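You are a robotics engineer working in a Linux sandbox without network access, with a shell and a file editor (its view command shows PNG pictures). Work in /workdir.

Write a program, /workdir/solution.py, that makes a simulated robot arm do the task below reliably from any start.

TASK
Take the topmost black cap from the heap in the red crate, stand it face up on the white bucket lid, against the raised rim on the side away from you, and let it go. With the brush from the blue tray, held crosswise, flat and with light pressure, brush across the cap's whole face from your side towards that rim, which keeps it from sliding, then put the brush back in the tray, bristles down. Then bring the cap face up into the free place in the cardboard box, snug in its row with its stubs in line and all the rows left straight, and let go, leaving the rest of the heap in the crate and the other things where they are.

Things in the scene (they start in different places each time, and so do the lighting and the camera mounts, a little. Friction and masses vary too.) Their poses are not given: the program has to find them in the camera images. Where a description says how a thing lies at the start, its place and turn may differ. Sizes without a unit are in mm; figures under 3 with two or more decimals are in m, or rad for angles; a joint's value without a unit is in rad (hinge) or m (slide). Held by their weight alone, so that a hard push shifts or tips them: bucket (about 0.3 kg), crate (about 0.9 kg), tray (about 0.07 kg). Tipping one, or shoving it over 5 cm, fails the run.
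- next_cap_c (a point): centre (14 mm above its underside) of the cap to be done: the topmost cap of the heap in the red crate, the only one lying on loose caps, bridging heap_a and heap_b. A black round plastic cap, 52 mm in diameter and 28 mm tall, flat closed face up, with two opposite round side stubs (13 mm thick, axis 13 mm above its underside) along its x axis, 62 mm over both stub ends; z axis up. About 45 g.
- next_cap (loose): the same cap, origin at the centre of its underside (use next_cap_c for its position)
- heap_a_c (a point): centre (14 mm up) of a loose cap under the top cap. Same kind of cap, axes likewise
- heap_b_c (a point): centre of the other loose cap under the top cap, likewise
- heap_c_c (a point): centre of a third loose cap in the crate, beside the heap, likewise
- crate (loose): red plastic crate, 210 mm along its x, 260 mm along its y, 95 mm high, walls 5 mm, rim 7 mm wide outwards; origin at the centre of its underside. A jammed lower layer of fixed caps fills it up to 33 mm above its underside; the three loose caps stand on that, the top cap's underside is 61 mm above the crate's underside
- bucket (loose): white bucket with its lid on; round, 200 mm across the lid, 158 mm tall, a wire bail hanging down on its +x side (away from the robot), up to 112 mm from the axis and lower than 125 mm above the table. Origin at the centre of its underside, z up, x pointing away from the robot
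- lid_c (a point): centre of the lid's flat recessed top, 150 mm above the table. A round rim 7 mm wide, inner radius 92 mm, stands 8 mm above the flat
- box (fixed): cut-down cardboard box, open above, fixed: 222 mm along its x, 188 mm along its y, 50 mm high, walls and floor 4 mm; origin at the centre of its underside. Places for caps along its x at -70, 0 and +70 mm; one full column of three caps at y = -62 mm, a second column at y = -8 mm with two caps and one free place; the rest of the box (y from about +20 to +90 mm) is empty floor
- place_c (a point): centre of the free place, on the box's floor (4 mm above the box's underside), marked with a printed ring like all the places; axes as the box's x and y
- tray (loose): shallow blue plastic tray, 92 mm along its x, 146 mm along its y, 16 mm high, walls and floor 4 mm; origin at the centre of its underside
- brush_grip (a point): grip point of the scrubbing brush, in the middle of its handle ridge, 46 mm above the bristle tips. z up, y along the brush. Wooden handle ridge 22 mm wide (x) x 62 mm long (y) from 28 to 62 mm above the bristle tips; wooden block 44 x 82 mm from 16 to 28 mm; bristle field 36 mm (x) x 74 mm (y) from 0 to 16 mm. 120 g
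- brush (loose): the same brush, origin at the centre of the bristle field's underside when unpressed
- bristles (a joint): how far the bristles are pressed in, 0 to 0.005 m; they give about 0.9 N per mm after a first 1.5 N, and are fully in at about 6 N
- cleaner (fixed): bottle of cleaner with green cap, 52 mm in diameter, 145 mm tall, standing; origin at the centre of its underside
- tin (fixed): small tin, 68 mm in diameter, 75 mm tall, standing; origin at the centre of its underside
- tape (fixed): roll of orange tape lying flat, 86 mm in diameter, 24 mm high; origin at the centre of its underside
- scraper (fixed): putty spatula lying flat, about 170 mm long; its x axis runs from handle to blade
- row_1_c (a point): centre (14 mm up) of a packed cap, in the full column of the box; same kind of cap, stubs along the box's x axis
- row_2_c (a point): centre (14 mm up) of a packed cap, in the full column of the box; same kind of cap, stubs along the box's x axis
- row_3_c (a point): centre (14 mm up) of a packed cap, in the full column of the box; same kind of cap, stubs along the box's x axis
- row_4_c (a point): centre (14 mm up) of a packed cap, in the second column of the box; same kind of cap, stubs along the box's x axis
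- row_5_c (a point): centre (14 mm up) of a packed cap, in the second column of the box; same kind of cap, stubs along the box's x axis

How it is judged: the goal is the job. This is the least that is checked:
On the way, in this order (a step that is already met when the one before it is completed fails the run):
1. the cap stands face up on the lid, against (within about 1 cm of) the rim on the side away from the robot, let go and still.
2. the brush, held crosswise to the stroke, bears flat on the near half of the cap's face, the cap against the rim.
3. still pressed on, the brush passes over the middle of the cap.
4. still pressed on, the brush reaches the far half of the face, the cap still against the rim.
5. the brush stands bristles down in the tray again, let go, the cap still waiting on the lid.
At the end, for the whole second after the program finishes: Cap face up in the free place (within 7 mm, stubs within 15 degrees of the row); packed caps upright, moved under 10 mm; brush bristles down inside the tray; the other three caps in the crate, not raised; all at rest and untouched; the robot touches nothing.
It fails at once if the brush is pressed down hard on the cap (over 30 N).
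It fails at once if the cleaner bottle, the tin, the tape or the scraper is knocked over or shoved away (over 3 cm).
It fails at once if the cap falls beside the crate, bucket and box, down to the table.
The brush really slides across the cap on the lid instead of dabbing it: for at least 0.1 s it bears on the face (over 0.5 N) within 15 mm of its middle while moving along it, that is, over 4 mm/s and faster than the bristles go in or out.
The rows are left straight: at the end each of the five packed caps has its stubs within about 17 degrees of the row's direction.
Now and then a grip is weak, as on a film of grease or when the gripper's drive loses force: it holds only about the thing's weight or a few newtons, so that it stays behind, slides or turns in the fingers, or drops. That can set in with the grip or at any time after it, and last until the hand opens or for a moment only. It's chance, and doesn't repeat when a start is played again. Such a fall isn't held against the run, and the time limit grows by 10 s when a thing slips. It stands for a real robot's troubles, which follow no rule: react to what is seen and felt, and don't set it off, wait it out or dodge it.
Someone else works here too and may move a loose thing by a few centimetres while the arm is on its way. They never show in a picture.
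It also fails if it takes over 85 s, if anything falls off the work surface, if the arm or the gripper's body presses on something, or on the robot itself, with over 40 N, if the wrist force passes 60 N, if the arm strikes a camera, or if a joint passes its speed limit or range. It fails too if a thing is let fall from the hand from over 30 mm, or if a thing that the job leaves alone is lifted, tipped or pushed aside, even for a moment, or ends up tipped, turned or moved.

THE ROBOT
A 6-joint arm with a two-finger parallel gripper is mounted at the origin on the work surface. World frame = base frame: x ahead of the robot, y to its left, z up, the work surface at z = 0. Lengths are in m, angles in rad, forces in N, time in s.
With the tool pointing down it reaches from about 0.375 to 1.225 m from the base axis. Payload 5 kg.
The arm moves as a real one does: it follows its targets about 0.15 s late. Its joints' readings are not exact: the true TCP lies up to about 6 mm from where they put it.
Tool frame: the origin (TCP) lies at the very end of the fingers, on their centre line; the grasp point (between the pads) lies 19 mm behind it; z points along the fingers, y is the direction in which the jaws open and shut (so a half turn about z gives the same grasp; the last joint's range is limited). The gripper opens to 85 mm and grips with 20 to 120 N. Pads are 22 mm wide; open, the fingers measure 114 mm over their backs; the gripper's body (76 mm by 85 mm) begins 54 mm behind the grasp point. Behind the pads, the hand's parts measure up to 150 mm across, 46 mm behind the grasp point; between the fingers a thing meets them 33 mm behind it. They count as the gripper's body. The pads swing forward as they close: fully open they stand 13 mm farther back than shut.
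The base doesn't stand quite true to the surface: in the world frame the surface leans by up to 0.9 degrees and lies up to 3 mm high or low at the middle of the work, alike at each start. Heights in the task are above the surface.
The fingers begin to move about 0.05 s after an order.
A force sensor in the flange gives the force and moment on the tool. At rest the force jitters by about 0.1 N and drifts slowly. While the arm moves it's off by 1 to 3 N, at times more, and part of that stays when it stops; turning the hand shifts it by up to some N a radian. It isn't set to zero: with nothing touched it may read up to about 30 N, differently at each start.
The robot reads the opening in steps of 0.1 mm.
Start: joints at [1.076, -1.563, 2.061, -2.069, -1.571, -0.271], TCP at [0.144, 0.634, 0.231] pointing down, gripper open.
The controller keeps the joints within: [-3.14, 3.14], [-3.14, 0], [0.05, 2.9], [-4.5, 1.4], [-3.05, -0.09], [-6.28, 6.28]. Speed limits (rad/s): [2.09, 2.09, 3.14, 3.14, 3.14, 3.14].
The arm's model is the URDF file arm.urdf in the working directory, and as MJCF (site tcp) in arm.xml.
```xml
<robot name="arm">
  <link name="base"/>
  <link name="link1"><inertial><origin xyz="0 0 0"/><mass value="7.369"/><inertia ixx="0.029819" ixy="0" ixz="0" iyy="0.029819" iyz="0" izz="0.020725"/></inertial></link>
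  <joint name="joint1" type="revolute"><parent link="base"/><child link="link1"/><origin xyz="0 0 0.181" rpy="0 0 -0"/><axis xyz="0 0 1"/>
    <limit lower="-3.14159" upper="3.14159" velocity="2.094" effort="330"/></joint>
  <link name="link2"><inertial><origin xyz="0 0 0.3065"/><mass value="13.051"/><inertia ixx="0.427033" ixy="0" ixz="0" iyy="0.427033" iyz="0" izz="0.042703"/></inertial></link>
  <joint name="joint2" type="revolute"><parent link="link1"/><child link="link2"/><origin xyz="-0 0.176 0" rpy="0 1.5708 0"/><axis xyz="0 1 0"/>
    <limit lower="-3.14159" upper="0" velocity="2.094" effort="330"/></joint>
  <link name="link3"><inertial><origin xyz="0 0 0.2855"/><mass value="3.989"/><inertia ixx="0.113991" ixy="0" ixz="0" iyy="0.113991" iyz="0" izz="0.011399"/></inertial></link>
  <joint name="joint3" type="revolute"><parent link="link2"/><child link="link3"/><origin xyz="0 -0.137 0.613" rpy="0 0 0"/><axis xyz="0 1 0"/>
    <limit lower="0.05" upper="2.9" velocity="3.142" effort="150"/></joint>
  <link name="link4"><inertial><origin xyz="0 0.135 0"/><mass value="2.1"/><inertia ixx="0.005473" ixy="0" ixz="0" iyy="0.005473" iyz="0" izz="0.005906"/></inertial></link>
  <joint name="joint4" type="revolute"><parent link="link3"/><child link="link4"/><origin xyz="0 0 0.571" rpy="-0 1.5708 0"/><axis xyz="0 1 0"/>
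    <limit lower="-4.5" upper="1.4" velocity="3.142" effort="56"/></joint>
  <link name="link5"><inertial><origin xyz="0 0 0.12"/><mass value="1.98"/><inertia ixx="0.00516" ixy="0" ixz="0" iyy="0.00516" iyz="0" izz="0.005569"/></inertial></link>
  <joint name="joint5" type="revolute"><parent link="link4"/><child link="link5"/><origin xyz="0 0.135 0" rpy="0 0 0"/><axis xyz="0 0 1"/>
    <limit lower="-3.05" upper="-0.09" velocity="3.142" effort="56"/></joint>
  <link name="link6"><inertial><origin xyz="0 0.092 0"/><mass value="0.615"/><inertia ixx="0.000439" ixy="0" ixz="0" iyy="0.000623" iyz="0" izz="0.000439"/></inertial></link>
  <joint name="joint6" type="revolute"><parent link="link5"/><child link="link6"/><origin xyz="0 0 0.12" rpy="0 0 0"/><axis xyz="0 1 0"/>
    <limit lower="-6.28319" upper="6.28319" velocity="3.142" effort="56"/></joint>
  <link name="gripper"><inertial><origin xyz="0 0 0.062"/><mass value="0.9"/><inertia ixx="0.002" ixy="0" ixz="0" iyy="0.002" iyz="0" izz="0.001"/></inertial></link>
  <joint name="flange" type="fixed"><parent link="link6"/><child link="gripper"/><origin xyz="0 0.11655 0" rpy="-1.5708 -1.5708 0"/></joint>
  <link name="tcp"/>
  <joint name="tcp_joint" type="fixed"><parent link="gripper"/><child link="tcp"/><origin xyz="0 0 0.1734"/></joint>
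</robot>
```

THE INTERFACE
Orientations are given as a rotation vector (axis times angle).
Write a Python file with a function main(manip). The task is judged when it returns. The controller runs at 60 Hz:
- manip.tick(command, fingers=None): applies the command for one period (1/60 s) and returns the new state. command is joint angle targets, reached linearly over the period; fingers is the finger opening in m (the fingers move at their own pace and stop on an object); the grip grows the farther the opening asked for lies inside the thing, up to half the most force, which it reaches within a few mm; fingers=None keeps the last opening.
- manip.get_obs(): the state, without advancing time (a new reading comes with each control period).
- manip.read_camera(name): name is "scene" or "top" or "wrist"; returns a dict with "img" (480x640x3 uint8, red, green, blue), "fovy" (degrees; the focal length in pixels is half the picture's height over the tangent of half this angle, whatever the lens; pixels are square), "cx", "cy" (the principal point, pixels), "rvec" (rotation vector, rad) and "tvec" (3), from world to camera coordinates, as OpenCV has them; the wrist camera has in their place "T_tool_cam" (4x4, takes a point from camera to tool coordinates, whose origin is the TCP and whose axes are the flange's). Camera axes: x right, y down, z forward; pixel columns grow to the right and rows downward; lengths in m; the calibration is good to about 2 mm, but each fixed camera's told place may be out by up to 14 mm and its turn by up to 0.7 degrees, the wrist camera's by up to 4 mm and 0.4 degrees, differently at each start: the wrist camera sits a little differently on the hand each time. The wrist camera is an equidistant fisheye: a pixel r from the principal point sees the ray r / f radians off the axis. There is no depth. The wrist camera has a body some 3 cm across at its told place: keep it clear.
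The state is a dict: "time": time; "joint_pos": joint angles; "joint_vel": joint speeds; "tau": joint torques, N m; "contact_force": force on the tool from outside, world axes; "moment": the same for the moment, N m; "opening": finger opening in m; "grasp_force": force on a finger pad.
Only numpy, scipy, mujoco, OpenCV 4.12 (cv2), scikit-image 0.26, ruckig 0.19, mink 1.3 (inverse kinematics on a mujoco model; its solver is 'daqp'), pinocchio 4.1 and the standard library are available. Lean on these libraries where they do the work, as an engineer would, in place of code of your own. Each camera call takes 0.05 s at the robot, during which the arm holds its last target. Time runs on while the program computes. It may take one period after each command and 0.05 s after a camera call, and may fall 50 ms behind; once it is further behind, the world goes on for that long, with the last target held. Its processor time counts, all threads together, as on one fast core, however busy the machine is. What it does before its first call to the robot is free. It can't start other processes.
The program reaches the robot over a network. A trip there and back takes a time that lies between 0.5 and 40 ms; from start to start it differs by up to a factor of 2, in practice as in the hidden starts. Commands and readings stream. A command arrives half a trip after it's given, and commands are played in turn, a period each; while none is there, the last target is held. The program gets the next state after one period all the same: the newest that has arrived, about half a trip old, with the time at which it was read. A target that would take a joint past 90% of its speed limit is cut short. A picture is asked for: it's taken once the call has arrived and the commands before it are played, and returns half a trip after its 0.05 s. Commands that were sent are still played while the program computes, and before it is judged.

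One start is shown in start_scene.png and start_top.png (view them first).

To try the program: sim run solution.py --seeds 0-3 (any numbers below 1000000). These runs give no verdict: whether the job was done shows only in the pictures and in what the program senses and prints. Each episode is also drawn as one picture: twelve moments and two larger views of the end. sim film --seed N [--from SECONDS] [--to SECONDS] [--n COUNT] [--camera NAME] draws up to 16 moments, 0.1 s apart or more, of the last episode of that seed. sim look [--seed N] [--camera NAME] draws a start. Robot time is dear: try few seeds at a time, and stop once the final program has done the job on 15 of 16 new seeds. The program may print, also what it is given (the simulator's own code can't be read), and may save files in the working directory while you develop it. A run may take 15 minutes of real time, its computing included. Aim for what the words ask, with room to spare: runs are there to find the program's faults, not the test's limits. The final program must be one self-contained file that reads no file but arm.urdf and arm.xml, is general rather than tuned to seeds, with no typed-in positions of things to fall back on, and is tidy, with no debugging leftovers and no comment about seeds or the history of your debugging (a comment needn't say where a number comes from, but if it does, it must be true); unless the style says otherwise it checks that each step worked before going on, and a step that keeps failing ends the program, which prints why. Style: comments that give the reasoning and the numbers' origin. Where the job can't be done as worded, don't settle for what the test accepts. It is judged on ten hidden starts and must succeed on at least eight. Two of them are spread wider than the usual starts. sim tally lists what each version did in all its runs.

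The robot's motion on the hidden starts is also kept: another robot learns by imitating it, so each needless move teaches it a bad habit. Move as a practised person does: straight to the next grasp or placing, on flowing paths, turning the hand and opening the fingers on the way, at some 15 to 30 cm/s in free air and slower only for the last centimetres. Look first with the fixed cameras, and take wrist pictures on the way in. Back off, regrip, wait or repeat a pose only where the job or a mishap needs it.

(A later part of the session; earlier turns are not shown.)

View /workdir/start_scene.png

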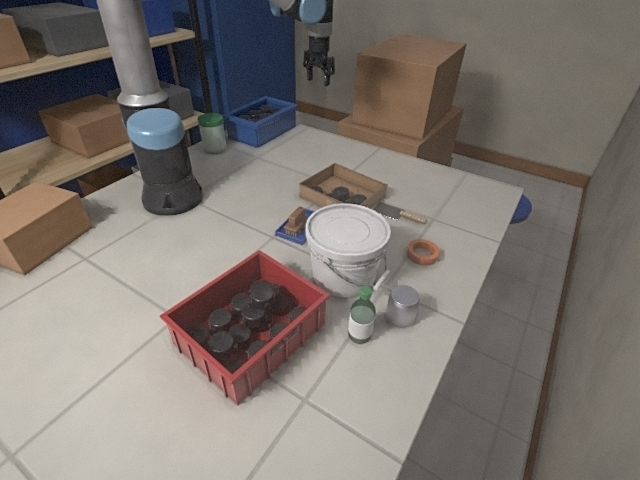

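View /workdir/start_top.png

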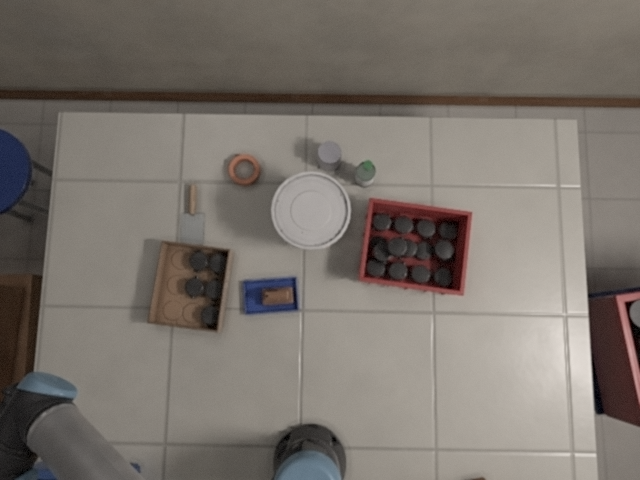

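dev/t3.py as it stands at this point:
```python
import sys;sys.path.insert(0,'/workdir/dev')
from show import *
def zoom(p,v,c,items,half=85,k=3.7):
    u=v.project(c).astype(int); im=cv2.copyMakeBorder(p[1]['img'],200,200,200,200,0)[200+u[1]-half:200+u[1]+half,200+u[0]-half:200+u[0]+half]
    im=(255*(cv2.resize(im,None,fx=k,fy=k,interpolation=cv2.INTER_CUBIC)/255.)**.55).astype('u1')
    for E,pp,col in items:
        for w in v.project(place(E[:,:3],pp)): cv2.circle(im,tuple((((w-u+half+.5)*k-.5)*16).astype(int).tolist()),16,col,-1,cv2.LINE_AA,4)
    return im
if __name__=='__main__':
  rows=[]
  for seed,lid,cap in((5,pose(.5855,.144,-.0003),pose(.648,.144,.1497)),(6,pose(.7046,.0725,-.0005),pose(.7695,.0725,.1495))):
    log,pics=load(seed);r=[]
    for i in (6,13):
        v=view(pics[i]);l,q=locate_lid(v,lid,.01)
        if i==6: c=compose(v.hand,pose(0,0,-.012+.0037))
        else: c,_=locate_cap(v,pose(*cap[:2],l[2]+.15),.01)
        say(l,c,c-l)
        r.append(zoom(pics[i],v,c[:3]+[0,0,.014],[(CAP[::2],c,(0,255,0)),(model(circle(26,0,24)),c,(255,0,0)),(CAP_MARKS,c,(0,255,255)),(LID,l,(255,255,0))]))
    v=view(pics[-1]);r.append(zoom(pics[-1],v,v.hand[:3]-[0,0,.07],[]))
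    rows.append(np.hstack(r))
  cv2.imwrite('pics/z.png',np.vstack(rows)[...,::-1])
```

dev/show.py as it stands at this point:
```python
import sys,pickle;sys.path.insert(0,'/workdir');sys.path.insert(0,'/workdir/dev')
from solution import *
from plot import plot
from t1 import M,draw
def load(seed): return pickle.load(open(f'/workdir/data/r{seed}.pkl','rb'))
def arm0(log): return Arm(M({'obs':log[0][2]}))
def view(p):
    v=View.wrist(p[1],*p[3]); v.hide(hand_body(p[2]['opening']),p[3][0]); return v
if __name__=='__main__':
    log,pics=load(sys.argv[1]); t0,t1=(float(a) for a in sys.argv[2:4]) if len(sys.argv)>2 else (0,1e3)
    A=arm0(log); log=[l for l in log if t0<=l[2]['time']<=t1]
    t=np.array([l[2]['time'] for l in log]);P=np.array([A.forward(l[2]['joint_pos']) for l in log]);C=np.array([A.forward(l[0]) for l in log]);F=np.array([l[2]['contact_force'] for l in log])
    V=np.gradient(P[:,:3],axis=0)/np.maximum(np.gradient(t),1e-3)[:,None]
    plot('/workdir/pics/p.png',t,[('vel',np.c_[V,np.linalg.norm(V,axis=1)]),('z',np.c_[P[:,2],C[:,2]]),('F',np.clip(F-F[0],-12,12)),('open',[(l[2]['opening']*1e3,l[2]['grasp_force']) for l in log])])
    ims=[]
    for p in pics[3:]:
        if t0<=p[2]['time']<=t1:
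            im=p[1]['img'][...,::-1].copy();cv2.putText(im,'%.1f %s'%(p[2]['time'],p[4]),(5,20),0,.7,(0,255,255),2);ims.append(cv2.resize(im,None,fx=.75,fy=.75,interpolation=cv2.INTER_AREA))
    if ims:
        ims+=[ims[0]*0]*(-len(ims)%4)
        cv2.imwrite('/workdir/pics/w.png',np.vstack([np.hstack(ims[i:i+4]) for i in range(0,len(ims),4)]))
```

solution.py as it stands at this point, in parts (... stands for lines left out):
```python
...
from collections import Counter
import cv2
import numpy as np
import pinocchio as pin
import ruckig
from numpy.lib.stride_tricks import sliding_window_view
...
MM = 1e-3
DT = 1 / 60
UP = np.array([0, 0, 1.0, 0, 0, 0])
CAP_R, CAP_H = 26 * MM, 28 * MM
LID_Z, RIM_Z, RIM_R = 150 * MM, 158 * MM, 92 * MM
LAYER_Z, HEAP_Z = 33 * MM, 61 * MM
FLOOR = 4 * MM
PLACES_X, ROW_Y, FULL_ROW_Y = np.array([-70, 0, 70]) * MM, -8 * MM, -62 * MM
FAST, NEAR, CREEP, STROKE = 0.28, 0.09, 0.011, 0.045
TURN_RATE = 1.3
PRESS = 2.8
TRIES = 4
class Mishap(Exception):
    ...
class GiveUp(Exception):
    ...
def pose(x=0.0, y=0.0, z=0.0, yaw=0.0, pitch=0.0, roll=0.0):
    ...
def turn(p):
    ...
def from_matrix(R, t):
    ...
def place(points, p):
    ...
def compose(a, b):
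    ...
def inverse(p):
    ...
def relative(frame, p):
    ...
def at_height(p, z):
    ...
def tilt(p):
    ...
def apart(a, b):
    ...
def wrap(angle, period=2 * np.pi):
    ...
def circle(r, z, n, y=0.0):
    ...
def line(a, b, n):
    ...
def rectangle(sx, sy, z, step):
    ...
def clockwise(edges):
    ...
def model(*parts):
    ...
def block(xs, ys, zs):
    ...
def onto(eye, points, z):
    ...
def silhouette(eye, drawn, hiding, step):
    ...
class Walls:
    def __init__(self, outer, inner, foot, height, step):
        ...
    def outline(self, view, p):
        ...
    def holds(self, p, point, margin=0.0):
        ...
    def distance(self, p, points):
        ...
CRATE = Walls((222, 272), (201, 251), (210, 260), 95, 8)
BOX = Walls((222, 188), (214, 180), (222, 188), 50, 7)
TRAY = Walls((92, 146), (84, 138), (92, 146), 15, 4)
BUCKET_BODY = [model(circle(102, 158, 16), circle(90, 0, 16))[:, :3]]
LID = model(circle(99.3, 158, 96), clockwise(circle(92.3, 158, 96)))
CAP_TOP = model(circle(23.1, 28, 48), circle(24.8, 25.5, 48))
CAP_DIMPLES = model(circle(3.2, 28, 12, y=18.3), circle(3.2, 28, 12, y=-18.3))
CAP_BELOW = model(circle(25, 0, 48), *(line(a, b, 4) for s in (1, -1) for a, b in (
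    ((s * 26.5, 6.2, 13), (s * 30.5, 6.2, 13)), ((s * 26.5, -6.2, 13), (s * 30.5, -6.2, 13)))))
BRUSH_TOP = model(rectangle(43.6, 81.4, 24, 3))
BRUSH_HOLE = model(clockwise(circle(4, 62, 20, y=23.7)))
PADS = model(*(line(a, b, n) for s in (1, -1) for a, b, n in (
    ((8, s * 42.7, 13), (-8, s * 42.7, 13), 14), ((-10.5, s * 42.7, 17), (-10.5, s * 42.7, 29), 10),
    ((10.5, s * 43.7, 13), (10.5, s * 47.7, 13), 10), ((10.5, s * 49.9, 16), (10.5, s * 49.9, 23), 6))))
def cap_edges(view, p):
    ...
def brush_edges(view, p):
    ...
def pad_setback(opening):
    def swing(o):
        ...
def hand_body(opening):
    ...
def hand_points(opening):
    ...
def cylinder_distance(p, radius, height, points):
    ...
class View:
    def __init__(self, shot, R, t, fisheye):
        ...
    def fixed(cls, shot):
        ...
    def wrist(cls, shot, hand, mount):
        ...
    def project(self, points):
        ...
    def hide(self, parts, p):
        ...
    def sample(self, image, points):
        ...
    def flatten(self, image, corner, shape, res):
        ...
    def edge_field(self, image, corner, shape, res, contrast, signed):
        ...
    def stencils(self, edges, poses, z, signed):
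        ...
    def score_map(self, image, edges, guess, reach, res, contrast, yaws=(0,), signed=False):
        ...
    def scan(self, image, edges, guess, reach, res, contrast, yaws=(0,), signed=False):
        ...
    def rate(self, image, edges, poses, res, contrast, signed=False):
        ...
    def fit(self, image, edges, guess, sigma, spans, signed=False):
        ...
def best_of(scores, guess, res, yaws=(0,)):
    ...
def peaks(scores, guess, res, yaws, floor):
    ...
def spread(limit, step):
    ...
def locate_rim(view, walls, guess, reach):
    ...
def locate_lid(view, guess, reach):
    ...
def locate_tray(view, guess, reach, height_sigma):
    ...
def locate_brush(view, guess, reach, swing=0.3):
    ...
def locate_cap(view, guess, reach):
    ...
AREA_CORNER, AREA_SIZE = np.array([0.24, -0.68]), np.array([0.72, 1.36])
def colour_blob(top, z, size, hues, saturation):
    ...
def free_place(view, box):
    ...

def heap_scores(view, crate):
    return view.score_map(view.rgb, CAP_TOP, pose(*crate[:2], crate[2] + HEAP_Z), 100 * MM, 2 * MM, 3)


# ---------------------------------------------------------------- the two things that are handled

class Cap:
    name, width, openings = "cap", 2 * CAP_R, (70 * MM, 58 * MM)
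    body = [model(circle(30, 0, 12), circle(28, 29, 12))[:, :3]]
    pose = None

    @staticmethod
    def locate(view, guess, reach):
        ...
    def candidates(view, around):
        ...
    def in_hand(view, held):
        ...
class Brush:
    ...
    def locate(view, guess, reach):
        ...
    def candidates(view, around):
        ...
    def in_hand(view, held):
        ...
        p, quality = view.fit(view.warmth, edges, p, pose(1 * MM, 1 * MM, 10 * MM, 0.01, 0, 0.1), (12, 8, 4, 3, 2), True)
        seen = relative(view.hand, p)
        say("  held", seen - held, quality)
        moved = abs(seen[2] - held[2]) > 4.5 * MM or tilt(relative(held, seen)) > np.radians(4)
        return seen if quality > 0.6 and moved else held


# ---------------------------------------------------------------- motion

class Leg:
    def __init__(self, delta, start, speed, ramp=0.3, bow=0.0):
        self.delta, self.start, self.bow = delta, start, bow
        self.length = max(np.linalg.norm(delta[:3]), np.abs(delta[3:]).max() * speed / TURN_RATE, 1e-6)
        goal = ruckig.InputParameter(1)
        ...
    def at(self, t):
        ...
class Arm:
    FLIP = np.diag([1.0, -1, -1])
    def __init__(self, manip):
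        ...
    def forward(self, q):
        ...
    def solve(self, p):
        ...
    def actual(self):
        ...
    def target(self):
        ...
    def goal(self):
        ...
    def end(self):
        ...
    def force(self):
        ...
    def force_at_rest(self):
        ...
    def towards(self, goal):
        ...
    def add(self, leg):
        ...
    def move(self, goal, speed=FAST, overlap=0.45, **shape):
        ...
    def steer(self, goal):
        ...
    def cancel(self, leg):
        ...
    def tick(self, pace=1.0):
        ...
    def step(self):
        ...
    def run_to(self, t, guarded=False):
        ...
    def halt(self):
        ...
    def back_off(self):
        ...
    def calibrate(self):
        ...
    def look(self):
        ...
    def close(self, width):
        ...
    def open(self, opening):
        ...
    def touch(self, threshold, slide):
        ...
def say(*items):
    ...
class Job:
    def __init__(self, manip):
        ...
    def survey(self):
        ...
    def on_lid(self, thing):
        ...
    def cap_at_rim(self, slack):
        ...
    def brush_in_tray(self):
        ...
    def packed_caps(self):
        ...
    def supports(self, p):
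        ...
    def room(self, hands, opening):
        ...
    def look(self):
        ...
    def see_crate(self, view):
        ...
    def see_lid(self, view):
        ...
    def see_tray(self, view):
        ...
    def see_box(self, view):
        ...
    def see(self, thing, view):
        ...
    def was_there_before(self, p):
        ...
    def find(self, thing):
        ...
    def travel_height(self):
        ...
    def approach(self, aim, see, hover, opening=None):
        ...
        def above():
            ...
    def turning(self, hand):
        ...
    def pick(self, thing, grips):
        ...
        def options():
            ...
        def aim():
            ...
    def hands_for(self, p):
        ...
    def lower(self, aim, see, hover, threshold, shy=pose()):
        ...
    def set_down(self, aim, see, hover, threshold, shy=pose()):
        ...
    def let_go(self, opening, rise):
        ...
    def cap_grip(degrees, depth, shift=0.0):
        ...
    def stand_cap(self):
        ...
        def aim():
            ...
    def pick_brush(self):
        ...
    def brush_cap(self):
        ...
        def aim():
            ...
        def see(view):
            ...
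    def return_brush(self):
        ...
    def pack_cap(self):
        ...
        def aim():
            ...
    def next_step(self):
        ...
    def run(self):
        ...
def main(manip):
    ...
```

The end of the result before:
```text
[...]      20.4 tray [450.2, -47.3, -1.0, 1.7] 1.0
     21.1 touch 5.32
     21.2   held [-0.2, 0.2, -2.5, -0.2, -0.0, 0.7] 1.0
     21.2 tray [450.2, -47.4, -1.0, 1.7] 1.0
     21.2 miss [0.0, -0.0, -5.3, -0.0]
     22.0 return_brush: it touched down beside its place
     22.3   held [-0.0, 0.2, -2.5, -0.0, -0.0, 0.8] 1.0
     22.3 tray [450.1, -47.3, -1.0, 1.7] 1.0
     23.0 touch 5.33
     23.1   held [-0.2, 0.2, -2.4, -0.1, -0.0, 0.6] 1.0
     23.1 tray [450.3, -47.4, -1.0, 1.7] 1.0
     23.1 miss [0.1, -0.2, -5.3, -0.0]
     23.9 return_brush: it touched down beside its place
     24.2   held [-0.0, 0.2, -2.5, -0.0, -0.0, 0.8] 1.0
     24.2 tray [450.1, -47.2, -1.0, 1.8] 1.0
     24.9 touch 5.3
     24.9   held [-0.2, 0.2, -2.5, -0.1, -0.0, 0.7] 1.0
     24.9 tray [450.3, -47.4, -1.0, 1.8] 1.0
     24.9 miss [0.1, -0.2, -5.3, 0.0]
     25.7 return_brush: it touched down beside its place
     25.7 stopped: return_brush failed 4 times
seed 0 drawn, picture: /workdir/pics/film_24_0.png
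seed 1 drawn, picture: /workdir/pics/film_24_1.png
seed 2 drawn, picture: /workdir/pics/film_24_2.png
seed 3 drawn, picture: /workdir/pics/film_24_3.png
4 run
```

```bash
cd /workdir; cat > dev/t8.py <<'E'
import sys;sys.path.insert(0,'/workdir/dev')
from t3 import *
log,pics=load(2);A=arm0(log)
f0=[l[2]['contact_force'] for l in log if 11.5<l[2]['time']<11.8];f0=np.mean(f0,0)
for l in log[::2]:
    if 11.7<l[2]['time']<12.7: print(round(l[2]['time'],3),(A.forward(l[0])[:3]*1e3).round(2),(A.forward(l[2]['joint_pos'])[:3]*1e3).round(2),(l[2]['contact_force']-f0).round(1),round(l[2]['opening']*1e3,1))
ims=[]
for t in (11.2,12.45,12.95):
    pc=min(pics,key=lambda p:abs(p[2]['time']-t));v=view(pc);
    if t<12.6:v.hide(Cap.body,compose(v.hand,pose(0,0,-.009)))
    l,q=locate_lid(v,pose(.547,.081),.01);say(l,q,v.hand)
    im=cv2.resize(pc[1]['img'][40:400,100:520],None,fx=1.5,fy=1.5,interpolation=cv2.INTER_CUBIC)
    for w in v.project(place(LID[:,:3],l)): cv2.circle(im,tuple((((w-[100,40]+.5)*1.5-.5)*16).astype(int).tolist()),12,(0,255,0),-1,cv2.LINE_AA,4)
    ims.append(im)
cv2.imwrite('pics/z.png',np.hstack(ims)[...,::-1])
E
python3 dev/t8.py
```

View /workdir/pics/z.png

```text
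11.733 [609.3   82.4  161.73] [609.01  82.43 163.74] [ 0.1 -0.1  0.3] 50.1
11.767 [609.65  82.4  161.37] [609.02  82.42 163.27] [0.  0.2 0.6] 50.1
11.8 [610.17  82.4  161.  ] [609.06  82.41 162.89] [-0.2  0.3  0.7] 50.1
11.833 [610.76  82.4  160.63] [609.13  82.4  162.47] [ 0.2 -0.3  0.7] 50.1
11.867 [611.32  82.4  160.27] [609.3   82.46 162.1 ] [0.3 0.1 0.5] 50.1
11.9 [611.75  82.4  159.9 ] [609.55  82.46 161.72] [-0.2 -0.1  0.8] 50.1
11.933 [612.    82.4  159.53] [609.93  82.46 161.34] [0.1 0.1 0.7] 50.1
11.967 [612.08  82.4  159.17] [610.35  82.44 161.  ] [-0.1  0.2  0.8] 50.1
12.0 [612.09  82.4  158.8 ] [610.77  82.42 160.62] [ 0.2 -0.1  0.7] 50.1
12.033 [612.09  82.4  158.43] [611.15  82.41 160.25] [-0.2 -0.3  0.7] 50.1
12.067 [612.09  82.4  158.07] [611.41  82.42 159.84] [-0.4 -0.2  0.3] 50.1
12.1 [612.09  82.4  157.7 ] [611.62  82.41 159.5 ] [-0.4 -0.   0.3] 50.1
12.133 [612.09  82.4  157.33] [611.77  82.41 159.11] [-0.6  0.1 -0. ] 50.1
12.167 [612.09  82.4  156.97] [611.84  82.43 158.74] [-0.6  0.5 -0. ] 50.1
12.2 [612.09  82.4  156.6 ] [611.91  82.4  158.38] [-0.8 -0.   0.5] 50.1
12.233 [612.09  82.4  156.23] [611.94  82.42 158.02] [-0.2 -0.3  0.6] 50.1
12.267 [612.09  82.4  155.87] [611.98  82.4  157.65] [-0.4 -0.3  0.7] 50.1
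12.3 [612.09  82.4  155.5 ] [611.99  82.43 157.28] [-0.6  0.1  0.6] 50.1
12.333 [612.09  82.4  155.13] [612.05  82.4  157.  ] [-2.4 -0.2  9.7] 50.1
12.367 [612.09  82.4  157.  ] [612.31  82.37 156.93] [-3.4  0.4 13.9] 50.1
12.475 [612.09  82.4  157.  ] [612.61  82.33 157.05] [ 0.6 -0.2  4.9] 50.1
12.508 [612.09  82.4  157.  ] [612.51  82.37 157.07] [ 0.7 -0.4  3.5] 50.1
12.542 [612.09  82.4  157.  ] [612.41  82.36 157.07] [-0.1 -0.1  0.8] 50.7
12.575 [612.09  82.4  157.  ] [612.26  82.38 157.01] [ 0.1 -0.1  0.7] 54.8
12.608 [612.09  82.4  157.  ] [612.16  82.39 156.96] [-0.3 -0.4  0.3] 59.6
12.642 [612.09  82.4  157.07] [612.11  82.39 156.95] [-0.4 -0.5  0.9] 63.3
12.675 [612.09  82.4  157.32] [612.1   82.4  156.96] [-0.1 -0.1  0.6] 64.0
[546.5, 81.3, 0.0, 0.0] 0.84 [602.2, 87.7, 191.4, -119.6]
[548.3, 81.3, -0.2, 0.0] 0.85 [612.7, 82.3, 156.9, -119.6, 0.0, 0.1]
[548.2, 81.3, -0.3, 0.0] 0.81 [612.0, 82.4, 160.1, -119.7]
```

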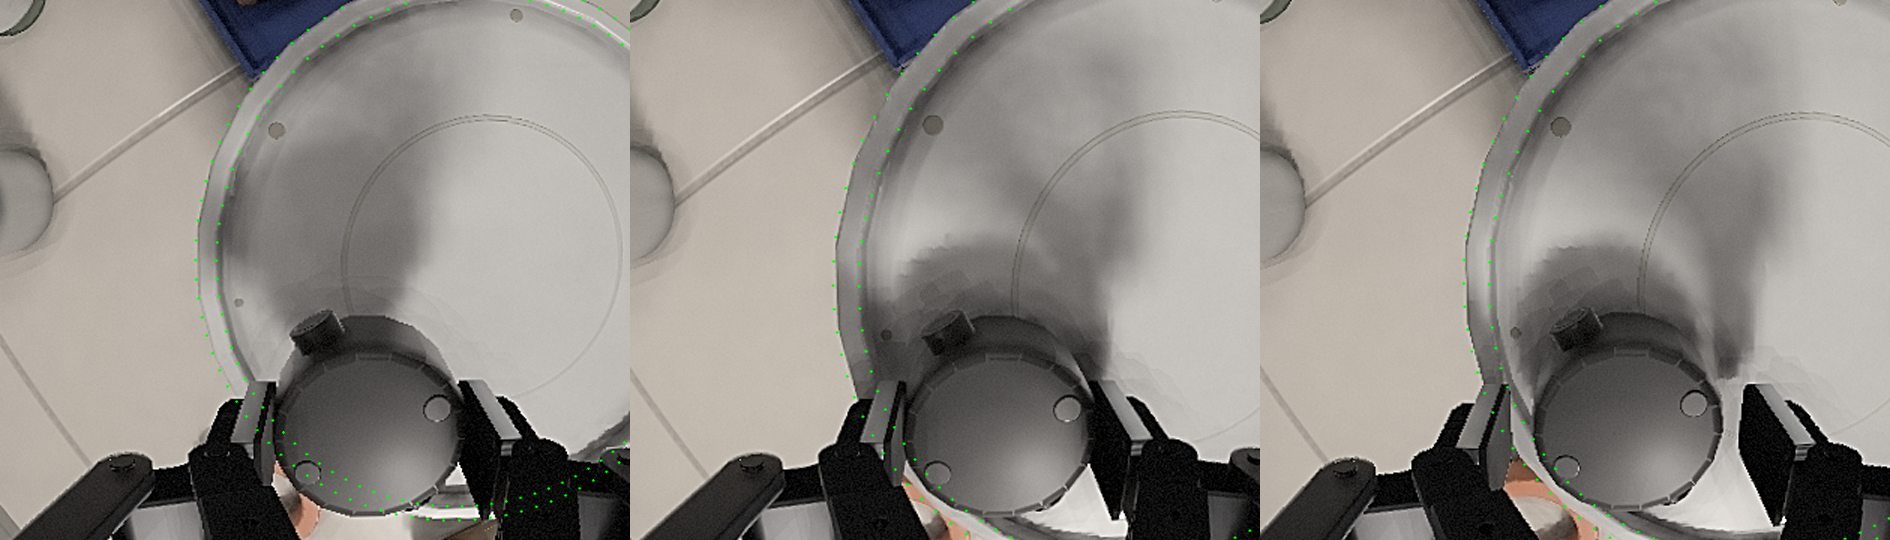

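```bash
cd /workdir; python3 - <<'E'
s=open('solution.py').read()
a=s.index("class Cap:");b=s.index("# ---------------------------------------------------------------- motion")
s=s[:a]+'''class Thing:
    pose = None

    def in_hand(self, view, held):
        def rated(options):
            poses = [compose(view.hand, p) for p in options]
            scores = view.rate(self.image(view), self.grip_edges(view, poses[0]), poses, 0.5 * MM, *self.matching)
            return options[np.argmax(scores)], scores.max()
        steady, steady_score = rated([held + pose(x, y, 0, yaw) for x in spread(1.5 * MM, 0.5 * MM)
                                      for y in spread(0.5 * MM, 0.5 * MM) for yaw in self.yaw_play])
        pivot = UP * 10 * MM
        swings = [compose(pivot + pose(pitch=a), inverse(pivot)) for a in np.radians(spread(24, 3))]
        slipped, slipped_score = rated([compose(swing, steady) * [1, 1, 1, 1, 1, 1] + pose(held[0] - steady[0], 0, z)
                                        for swing in swings for z in self.slides])
        say("  held", steady - held, steady_score, slipped - held, slipped_score)
        return slipped if slipped_score > steady_score + 0.1 else steady


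class Cap(Thing):
    name, width, openings = "cap", 2 * CAP_R, (70 * MM, 58 * MM)
    body = [model(circle(30, 0, 12), circle(28, 29, 12))[:, :3]]
    matching, yaw_play, slides = (1.5, False), spread(0.03, 0.03), np.arange(-13, 7) * MM
    grip_edges = staticmethod(cap_edges)

    @staticmethod
    def image(view):
        return view.grey

    @staticmethod
    def locate(view, guess, reach):
        p, score = locate_cap(view, guess, reach)
        return p if score > 0.55 else None

    @staticmethod
    def candidates(view, around):
        scores = view.score_map(view.rgb, CAP_TOP, around, 150 * MM, 1.5 * MM, 3)
        return peaks(scores, around, 1.5 * MM, (0,), 0.45)


class Brush(Thing):
    name, width, openings = "brush", 22 * MM, (46 * MM, 34 * MM)
    body = [block((-24, 24), (-43, 43), (0, 29)), block((-12, 12), (-32, 32), (28, 63))]
    matching, yaw_play, slides = (3, True), (0,), np.arange(-21, 13, 1.5) * MM

    @staticmethod
    def image(view):
        return view.warmth

    @staticmethod
    def grip_edges(view, p):
        edges = np.vstack([brush_edges(view, p), BRUSH_HOLE])
        return edges[place(edges[:, :3], relative(view.hand, p))[:, 0] > 10 * MM]

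    @staticmethod
    def locate(view, guess, reach):
        p, quality = locate_brush(view, guess, reach)
        return p if quality > 0.7 else None

    @staticmethod
    def candidates(view, around):
        yaws = spread(np.pi / 2, 0.15)
        scores = view.score_map(view.warmth, BRUSH_TOP, around, 150 * MM, 3 * MM, 4, yaws, signed=True)
        return peaks(scores, around, 3 * MM, yaws, 0.25)


'''+s[b:]
open('solution.py','w').write(s)
E
cat > dev/t9.py <<'E'
import sys,time;sys.path.insert(0,'/workdir/dev')
from show import *
import solution as S
for seed,y1,y2 in((0,30,43),(1,30,-43),(2,30,-43),(3,-20,-43)):
    log,pics=load(seed);n=0;last=None
    for p in pics[3:]:
        o=p[2]['opening']
        if p[2]['grasp_force']<5: last=None;continue
        v=view(p)
        if o<.03: T=Brush();h=pose(0,0,-.038,-np.pi/2 if abs(wrap(v.hand[3]-1.57))<1.5 else np.pi/2)
        else:
            T=Cap();h=pose(0,0,-.0083) if p[2]['time']<15 else pose(-.005,0,-.0103)
            h[3]=relative(v.hand,locate_cap(v,compose(v.hand,h),.003)[0])[3]
            if p[2]['time']>15:h=compose(pose(yaw=0),h);h[3]=np.radians(y2)
        print(seed,T.name,'%.1f'%p[2]['time'],end=' ');t=time.time();T.in_hand(v,h)
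        if last is None:
            print('      time',round(time.time()-t,3));print('     +4mm',end='');T.in_hand(v,h+UP*.004);print('     +8mm',end='');T.in_hand(v,h+UP*.008);print('    10deg',end='');T.in_hand(v,compose(compose(pose(0,0,.01,0,.17),pose(0,0,-.01)),h))
        last=1
E
python3 dev/t9.py
```

```text
0 cap 7.3   held [0.0, 0.0, 0.0, 1.7] 0.46 [0.0, 0.0, 0.0, 1.7] 0.45
      time 0.062
     +4mm  held [1.5, 0.0, 0.0, 1.7] 0.38 [0.0, 0.0, -4.0, 1.7] 0.45
     +8mm  held [1.5, 0.0, 0.0, 1.7] 0.2 [0.0, 0.0, -8.0, 1.7] 0.45
    10deg  held [0.0, -0.5, 0.0, 0.0] 0.43 [2.9, -0.5, -0.3, 0.4, 7.6, -4.8] 0.45
0 cap 7.8   held [0.0, 0.0, 0.0, -1.7] 0.47 [0.0, 0.0, 0.0, -1.7] 0.44
0 cap 9.0   held [1.0, -0.5, 0.0, 0.0] 0.46 [1.0, -0.5, -0.9, -0.0, 2.6, -1.6] 0.45
0 brush 13.9   held [0.0, 0.0, 0.0, 0.0] 0.78 [0.0, 0.0, 0.0, 0.0] 0.73
      time 0.048
     +4mm  held [1.0, 0.0, 0.0, 0.0] 0.77 [0.0, 0.0, -3.0, 0.0] 0.73
     +8mm  held [1.5, 0.5, 0.0, 0.0] 0.63 [0.0, 0.5, -6.0, 0.0] 0.72
    10deg  held [-1.5, -0.5, 0.0, 0.0] 0.29 [10.0, -0.5, -2.5, 0.0, 0.0, 12.0] 0.73
0 brush 14.4   held [0.0, 0.0, 0.0, 0.0] 0.79 [0.0, 0.0, 0.0, 0.0] 0.73
0 brush 18.6   held [0.0, 0.0, 0.0, 0.0] 0.81 [0.0, 0.0, 0.0, 0.0] 0.76
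0 brush 19.2   held [0.0, 0.0, 0.0, 0.0] 0.85 [0.0, 0.0, 1.5, 0.0] 0.81
0 brush 20.4   held [0.0, 0.0, 0.0, 0.0] 0.85 [0.0, 0.0, 1.5, 0.0] 0.81
0 cap 25.5   held [0.5, 0.0, 0.0, -1.7] 0.3 [-1.1, 0.0, -3.7, -1.7, 2.3, 2.0] 0.34
      time 0.066
     +4mm  held [1.5, 0.5, 0.0, 0.0] 0.25 [-0.8, 0.5, -9.8, 0.0, 2.2, 2.0] 0.33
     +8mm  held [1.5, 0.5, 0.0, 1.7] 0.11 [-0.6, 0.5, -12.8, 1.8, 2.1, 2.1] 0.33
    10deg  held [1.5, 0.0, 0.0, -1.7] 0.28 [1.0, 0.0, -5.3, -1.9, -2.2, -2.0] 0.34
0 cap 26.0   held [1.5, -0.5, 0.0, 1.7] 0.32 [1.1, -0.5, -2.2, 1.8, -2.1, -2.1] 0.32
0 cap 27.4   held [0.0, 0.5, 0.0, 1.7] 0.27 [-2.1, 0.5, -2.4, 1.9, 4.3, 4.2] 0.31
1 cap 6.7   held [-1.5, 0.0, 0.0, 0.0] 0.43 [1.0, 0.0, 2.9, 0.0, -2.6, -1.4] 0.4
      time 0.066
     +4mm  held [0.0, 0.0, 0.0, 0.0] 0.39 [0.7, 0.0, -2.0, 0.0, -2.6, -1.4] 0.41
     +8mm  held [1.5, 0.5, 0.0, 0.0] 0.3 [0.5, 0.5, -5.9, 0.0, -2.6, -1.4] 0.4
    10deg  held [-1.5, -0.5, 0.0, 0.0] 0.34 [3.9, -0.5, 2.4, -0.3, -10.5, -5.8] 0.39
1 cap 7.2   held [-1.5, 0.0, 0.0, 0.0] 0.45 [0.0, 0.0, 2.0, 0.0] 0.44
1 cap 8.4   held [-1.0, 0.0, 0.0, 0.0] 0.44 [1.0, 0.0, 2.0, 0.0, -2.6, -1.5] 0.44
1 brush 13.9   held [-0.5, -0.5, 0.0, 0.0] 0.67 [2.5, -0.5, 0.0, -0.0, -0.0, -3.0] 0.6
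      time 0.044
     +4mm  held [0.0, 0.0, 0.0, 0.0] 0.68 [2.3, 0.0, -2.9, -0.0, -0.0, -3.0] 0.61
     +8mm  held [1.0, 0.0, 0.0, 0.0] 0.6 [2.1, 0.0, -7.4, -0.0, -0.0, -3.0] 0.65
    10deg  held [1.5, -0.5, 0.0, 0.0] 0.51 [10.0, -0.5, -0.3, -0.0, -0.0, -12.0] 0.65
1 brush 14.4   held [-0.5, 0.0, 0.0, 0.0] 0.69 [2.5, 0.0, 1.5, -0.0, -0.0, -3.0] 0.65
1 brush 19.1   held [0.0, -0.5, 0.0, 0.0] 0.76 [2.5, -0.5, 1.6, -0.0, -0.0, -3.0] 0.66
1 brush 19.6   held [0.0, -0.5, 0.0, 0.0] 0.85 [2.5, -0.5, 1.6, -0.0, -0.0, -3.0] 0.77
1 brush 20.8   held [0.0, 0.0, 0.0, 0.0] 0.85 [2.5, 0.0, 1.6, -0.0, -0.0, -3.0] 0.81
1 cap 26.4   held [0.5, 0.5, 0.0, 1.7] 0.32 [1.1, 0.5, -3.2, 1.7, -2.3, 2.0] 0.34
      time 0.063
     +4mm  held [1.5, 0.5, 0.0, 1.7] 0.27 [0.9, 0.5, -8.2, 1.7, -2.3, 2.0] 0.35
     +8mm  held [1.5, -0.5, 0.0, 0.0] 0.19 [-1.9, -0.5, -12.3, -0.4, 6.6, -6.2] 0.37
    10deg  held [0.0, -0.5, 0.0, 0.0] 0.3 [0.0, -0.5, -8.0, 0.0] 0.38
1 cap 26.8   held [1.5, -0.5, 0.0, -1.7] 0.34 [-1.1, -0.5, -3.8, -1.8, 2.1, -2.1] 0.38
1 cap 28.5   held [1.0, -0.5, 0.0, -1.7] 0.29 [-7.0, -0.5, 6.8, -3.7, 14.8, -15.1] 0.32
1 cap 29.9   held [1.0, -0.5, 0.0, -1.7] 0.32 [-2.1, -0.5, -6.5, -1.9, 4.3, -4.2] 0.36
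1 cap 31.4   held [0.0, -0.5, 0.0, -1.7] 0.29 [6.5, -0.5, -13.6, -3.2, -12.7, 12.9] 0.32
1 cap 32.7   held [1.5, -0.5, 0.0, -1.7] 0.33 [-2.1, -0.5, -5.5, -1.9, 4.3, -4.2] 0.36
1 cap 34.6   held [1.5, -0.5, 0.0, -1.7] 0.29 [1.1, -0.5, -5.2, -1.8, -2.1, 2.1] 0.32
2 cap 8.0   held [1.0, -0.5, 0.0, 0.0] 0.5 [1.0, -0.5, -1.9, 0.0, -2.6, -1.5] 0.5
      time 0.069
     +4mm  held [1.5, 0.5, 0.0, 0.0] 0.4 [0.7, 0.5, -6.9, 0.0, -2.6, -1.5] 0.48
     +8mm  held [1.5, -0.5, 0.0, -1.7] 0.22 [0.5, -0.5, -10.9, -1.7, -2.6, -1.4] 0.46
    10deg  held [-1.5, 0.0, 0.0, -1.7] 0.42 [3.9, 0.0, -2.6, -2.0, -10.5, -5.8] 0.49
2 cap 8.4   held [0.0, 0.0, 0.0, 0.0] 0.52 [1.0, 0.0, -2.0, 0.0, -2.6, -1.5] 0.54
2 cap 9.8   held [0.5, -0.5, 0.0, 0.0] 0.52 [1.0, -0.5, -2.9, 0.0, -2.6, -1.5] 0.53
2 cap 11.1   held [0.5, -0.5, 0.0, 0.0] 0.52 [1.9, -0.5, -2.8, 0.1, -5.2, -3.0] 0.53
2 cap 12.5   held [0.5, -0.5, 0.0, 0.0] 0.53 [1.0, -0.5, -0.9, 0.0, -2.6, -1.5] 0.53
2 brush 16.8   held [0.0, 0.0, 0.0, 0.0] 0.63 [2.5, 0.0, 3.1, -0.0, -0.0, -3.0] 0.6
      time 0.047
     +4mm  held [0.5, 0.0, 0.0, 0.0] 0.67 [0.0, 0.0, 0.0, -0.0] 0.61
     +8mm  held [1.0, 0.5, 0.0, 0.0] 0.63 [2.1, 0.5, -4.4, -0.0, -0.0, -3.0] 0.61
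    10deg  held [1.5, -0.5, 0.0, 0.0] 0.33 [10.0, -0.5, 1.2, -0.0, -0.0, -12.0] 0.59
2 brush 17.2   held [-0.5, 0.0, 0.0, 0.0] 0.67 [0.0, 0.0, 1.5, -0.0] 0.61
2 brush 20.8   held [0.0, 0.0, 0.0, 0.0] 0.66 [0.0, 0.0, 3.0, -0.0] 0.61
2 brush 21.4   held [0.0, -0.5, 0.0, 0.0] 0.8 [2.5, -0.5, 6.1, -0.0, -0.0, -3.0] 0.77
2 brush 22.1   held [-0.5, 0.0, 0.0, 0.0] 0.82 [2.5, 0.0, 4.5, -0.0, -0.0, -3.0] 0.78
2 brush 23.2   held [-0.5, 0.0, 0.0, 0.0] 0.82 [2.5, 0.0, 4.5, -0.0, -0.0, -3.0] 0.78
2 brush 23.9   held [-0.5, 0.0, 0.0, 0.0] 0.82 [2.5, 0.0, 4.5, -0.0, -0.0, -3.0] 0.78
2 brush 25.0   held [-0.5, 0.0, 0.0, 0.0] 0.82 [2.5, 0.0, 4.5, -0.0, -0.0, -3.0] 0.78
2 brush 25.7   held [-0.5, 0.0, 0.0, 0.0] 0.82 [2.5, 0.0, 4.5, -0.0, -0.0, -3.0] 0.78
2 brush 26.8   held [-0.5, 0.0, 0.0, 0.0] 0.82 [2.5, 0.0, 4.5, -0.0, -0.0, -3.0] 0.78
2 brush 27.5   held [-0.5, 0.0, 0.0, 0.0] 0.82 [2.5, 0.0, 4.5, -0.0, -0.0, -3.0] 0.78
3 cap 7.0   held [-1.5, -0.5, 0.0, 0.0] 0.46 [0.0, -0.5, 3.0, 0.0] 0.41
      time 0.066
     +4mm  held [0.0, 0.0, 0.0, 0.0] 0.4 [0.7, 0.0, -2.0, -0.0, 3.0, -0.4] 0.41
     +8mm  held [1.5, 0.0, 0.0, 0.0] 0.33 [0.0, 0.0, -5.0, 0.0] 0.42
    10deg  held [-1.5, 0.5, 0.0, -1.7] 0.29 [3.9, 0.5, 2.4, -1.6, 11.8, -2.1] 0.4
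3 cap 7.4   held [-1.5, 0.0, 0.0, 0.0] 0.47 [1.0, 0.0, 1.9, -0.0, 3.0, -0.4] 0.39
3 cap 8.7   held [-1.5, 0.0, 0.0, 0.0] 0.46 [1.0, 0.0, 1.9, -0.0, 3.0, -0.4] 0.41
3 brush 13.5   held [-0.5, 0.0, 0.0, 0.0] 0.75 [0.0, 0.0, 0.0, 0.0] 0.66
      time 0.049
     +4mm  held [1.0, 0.0, 0.0, 0.0] 0.72 [0.0, 0.0, -3.0, 0.0] 0.67
     +8mm  held [1.5, 0.5, 0.0, 0.0] 0.61 [0.0, 0.5, -7.5, 0.0] 0.64
    10deg  held [-1.5, -0.5, 0.0, 0.0] 0.3 [10.0, -0.5, -2.5, 0.0, 0.0, 12.0] 0.68
3 brush 13.9   held [-0.5, -0.5, 0.0, 0.0] 0.76 [0.0, -0.5, 0.0, 0.0] 0.68
3 brush 18.1   held [0.0, 0.0, 0.0, 0.0] 0.81 [0.0, 0.0, 0.0, 0.0] 0.75
3 brush 18.6   held [0.0, 0.0, 0.0, 0.0] 0.85 [0.0, 0.0, 0.0, 0.0] 0.79
3 brush 19.4   held [0.0, 0.0, 0.0, 0.0] 0.85 [0.0, 0.0, 0.0, 0.0] 0.78
3 brush 20.5   held [0.0, 0.0, 0.0, 0.0] 0.85 [0.0, 0.0, 0.0, 0.0] 0.79
3 brush 21.3   held [0.0, 0.0, 0.0, 0.0] 0.85 [0.0, 0.0, 0.0, 0.0] 0.78
3 brush 22.4   held [0.0, 0.0, 0.0, 0.0] 0.85 [0.0, 0.0, 0.0, 0.0] 0.79
3 brush 23.1   held [0.0, 0.0, 0.0, 0.0] 0.85 [0.0, 0.0, 0.0, 0.0] 0.78
3 brush 24.2   held [0.0, 0.0, 0.0, 0.0] 0.85 [0.0, 0.0, 0.0, 0.0] 0.79
3 brush 25.0   held [0.0, 0.0, 0.0, 0.0] 0.85 [0.0, 0.0, 0.0, 0.0] 0.78
```

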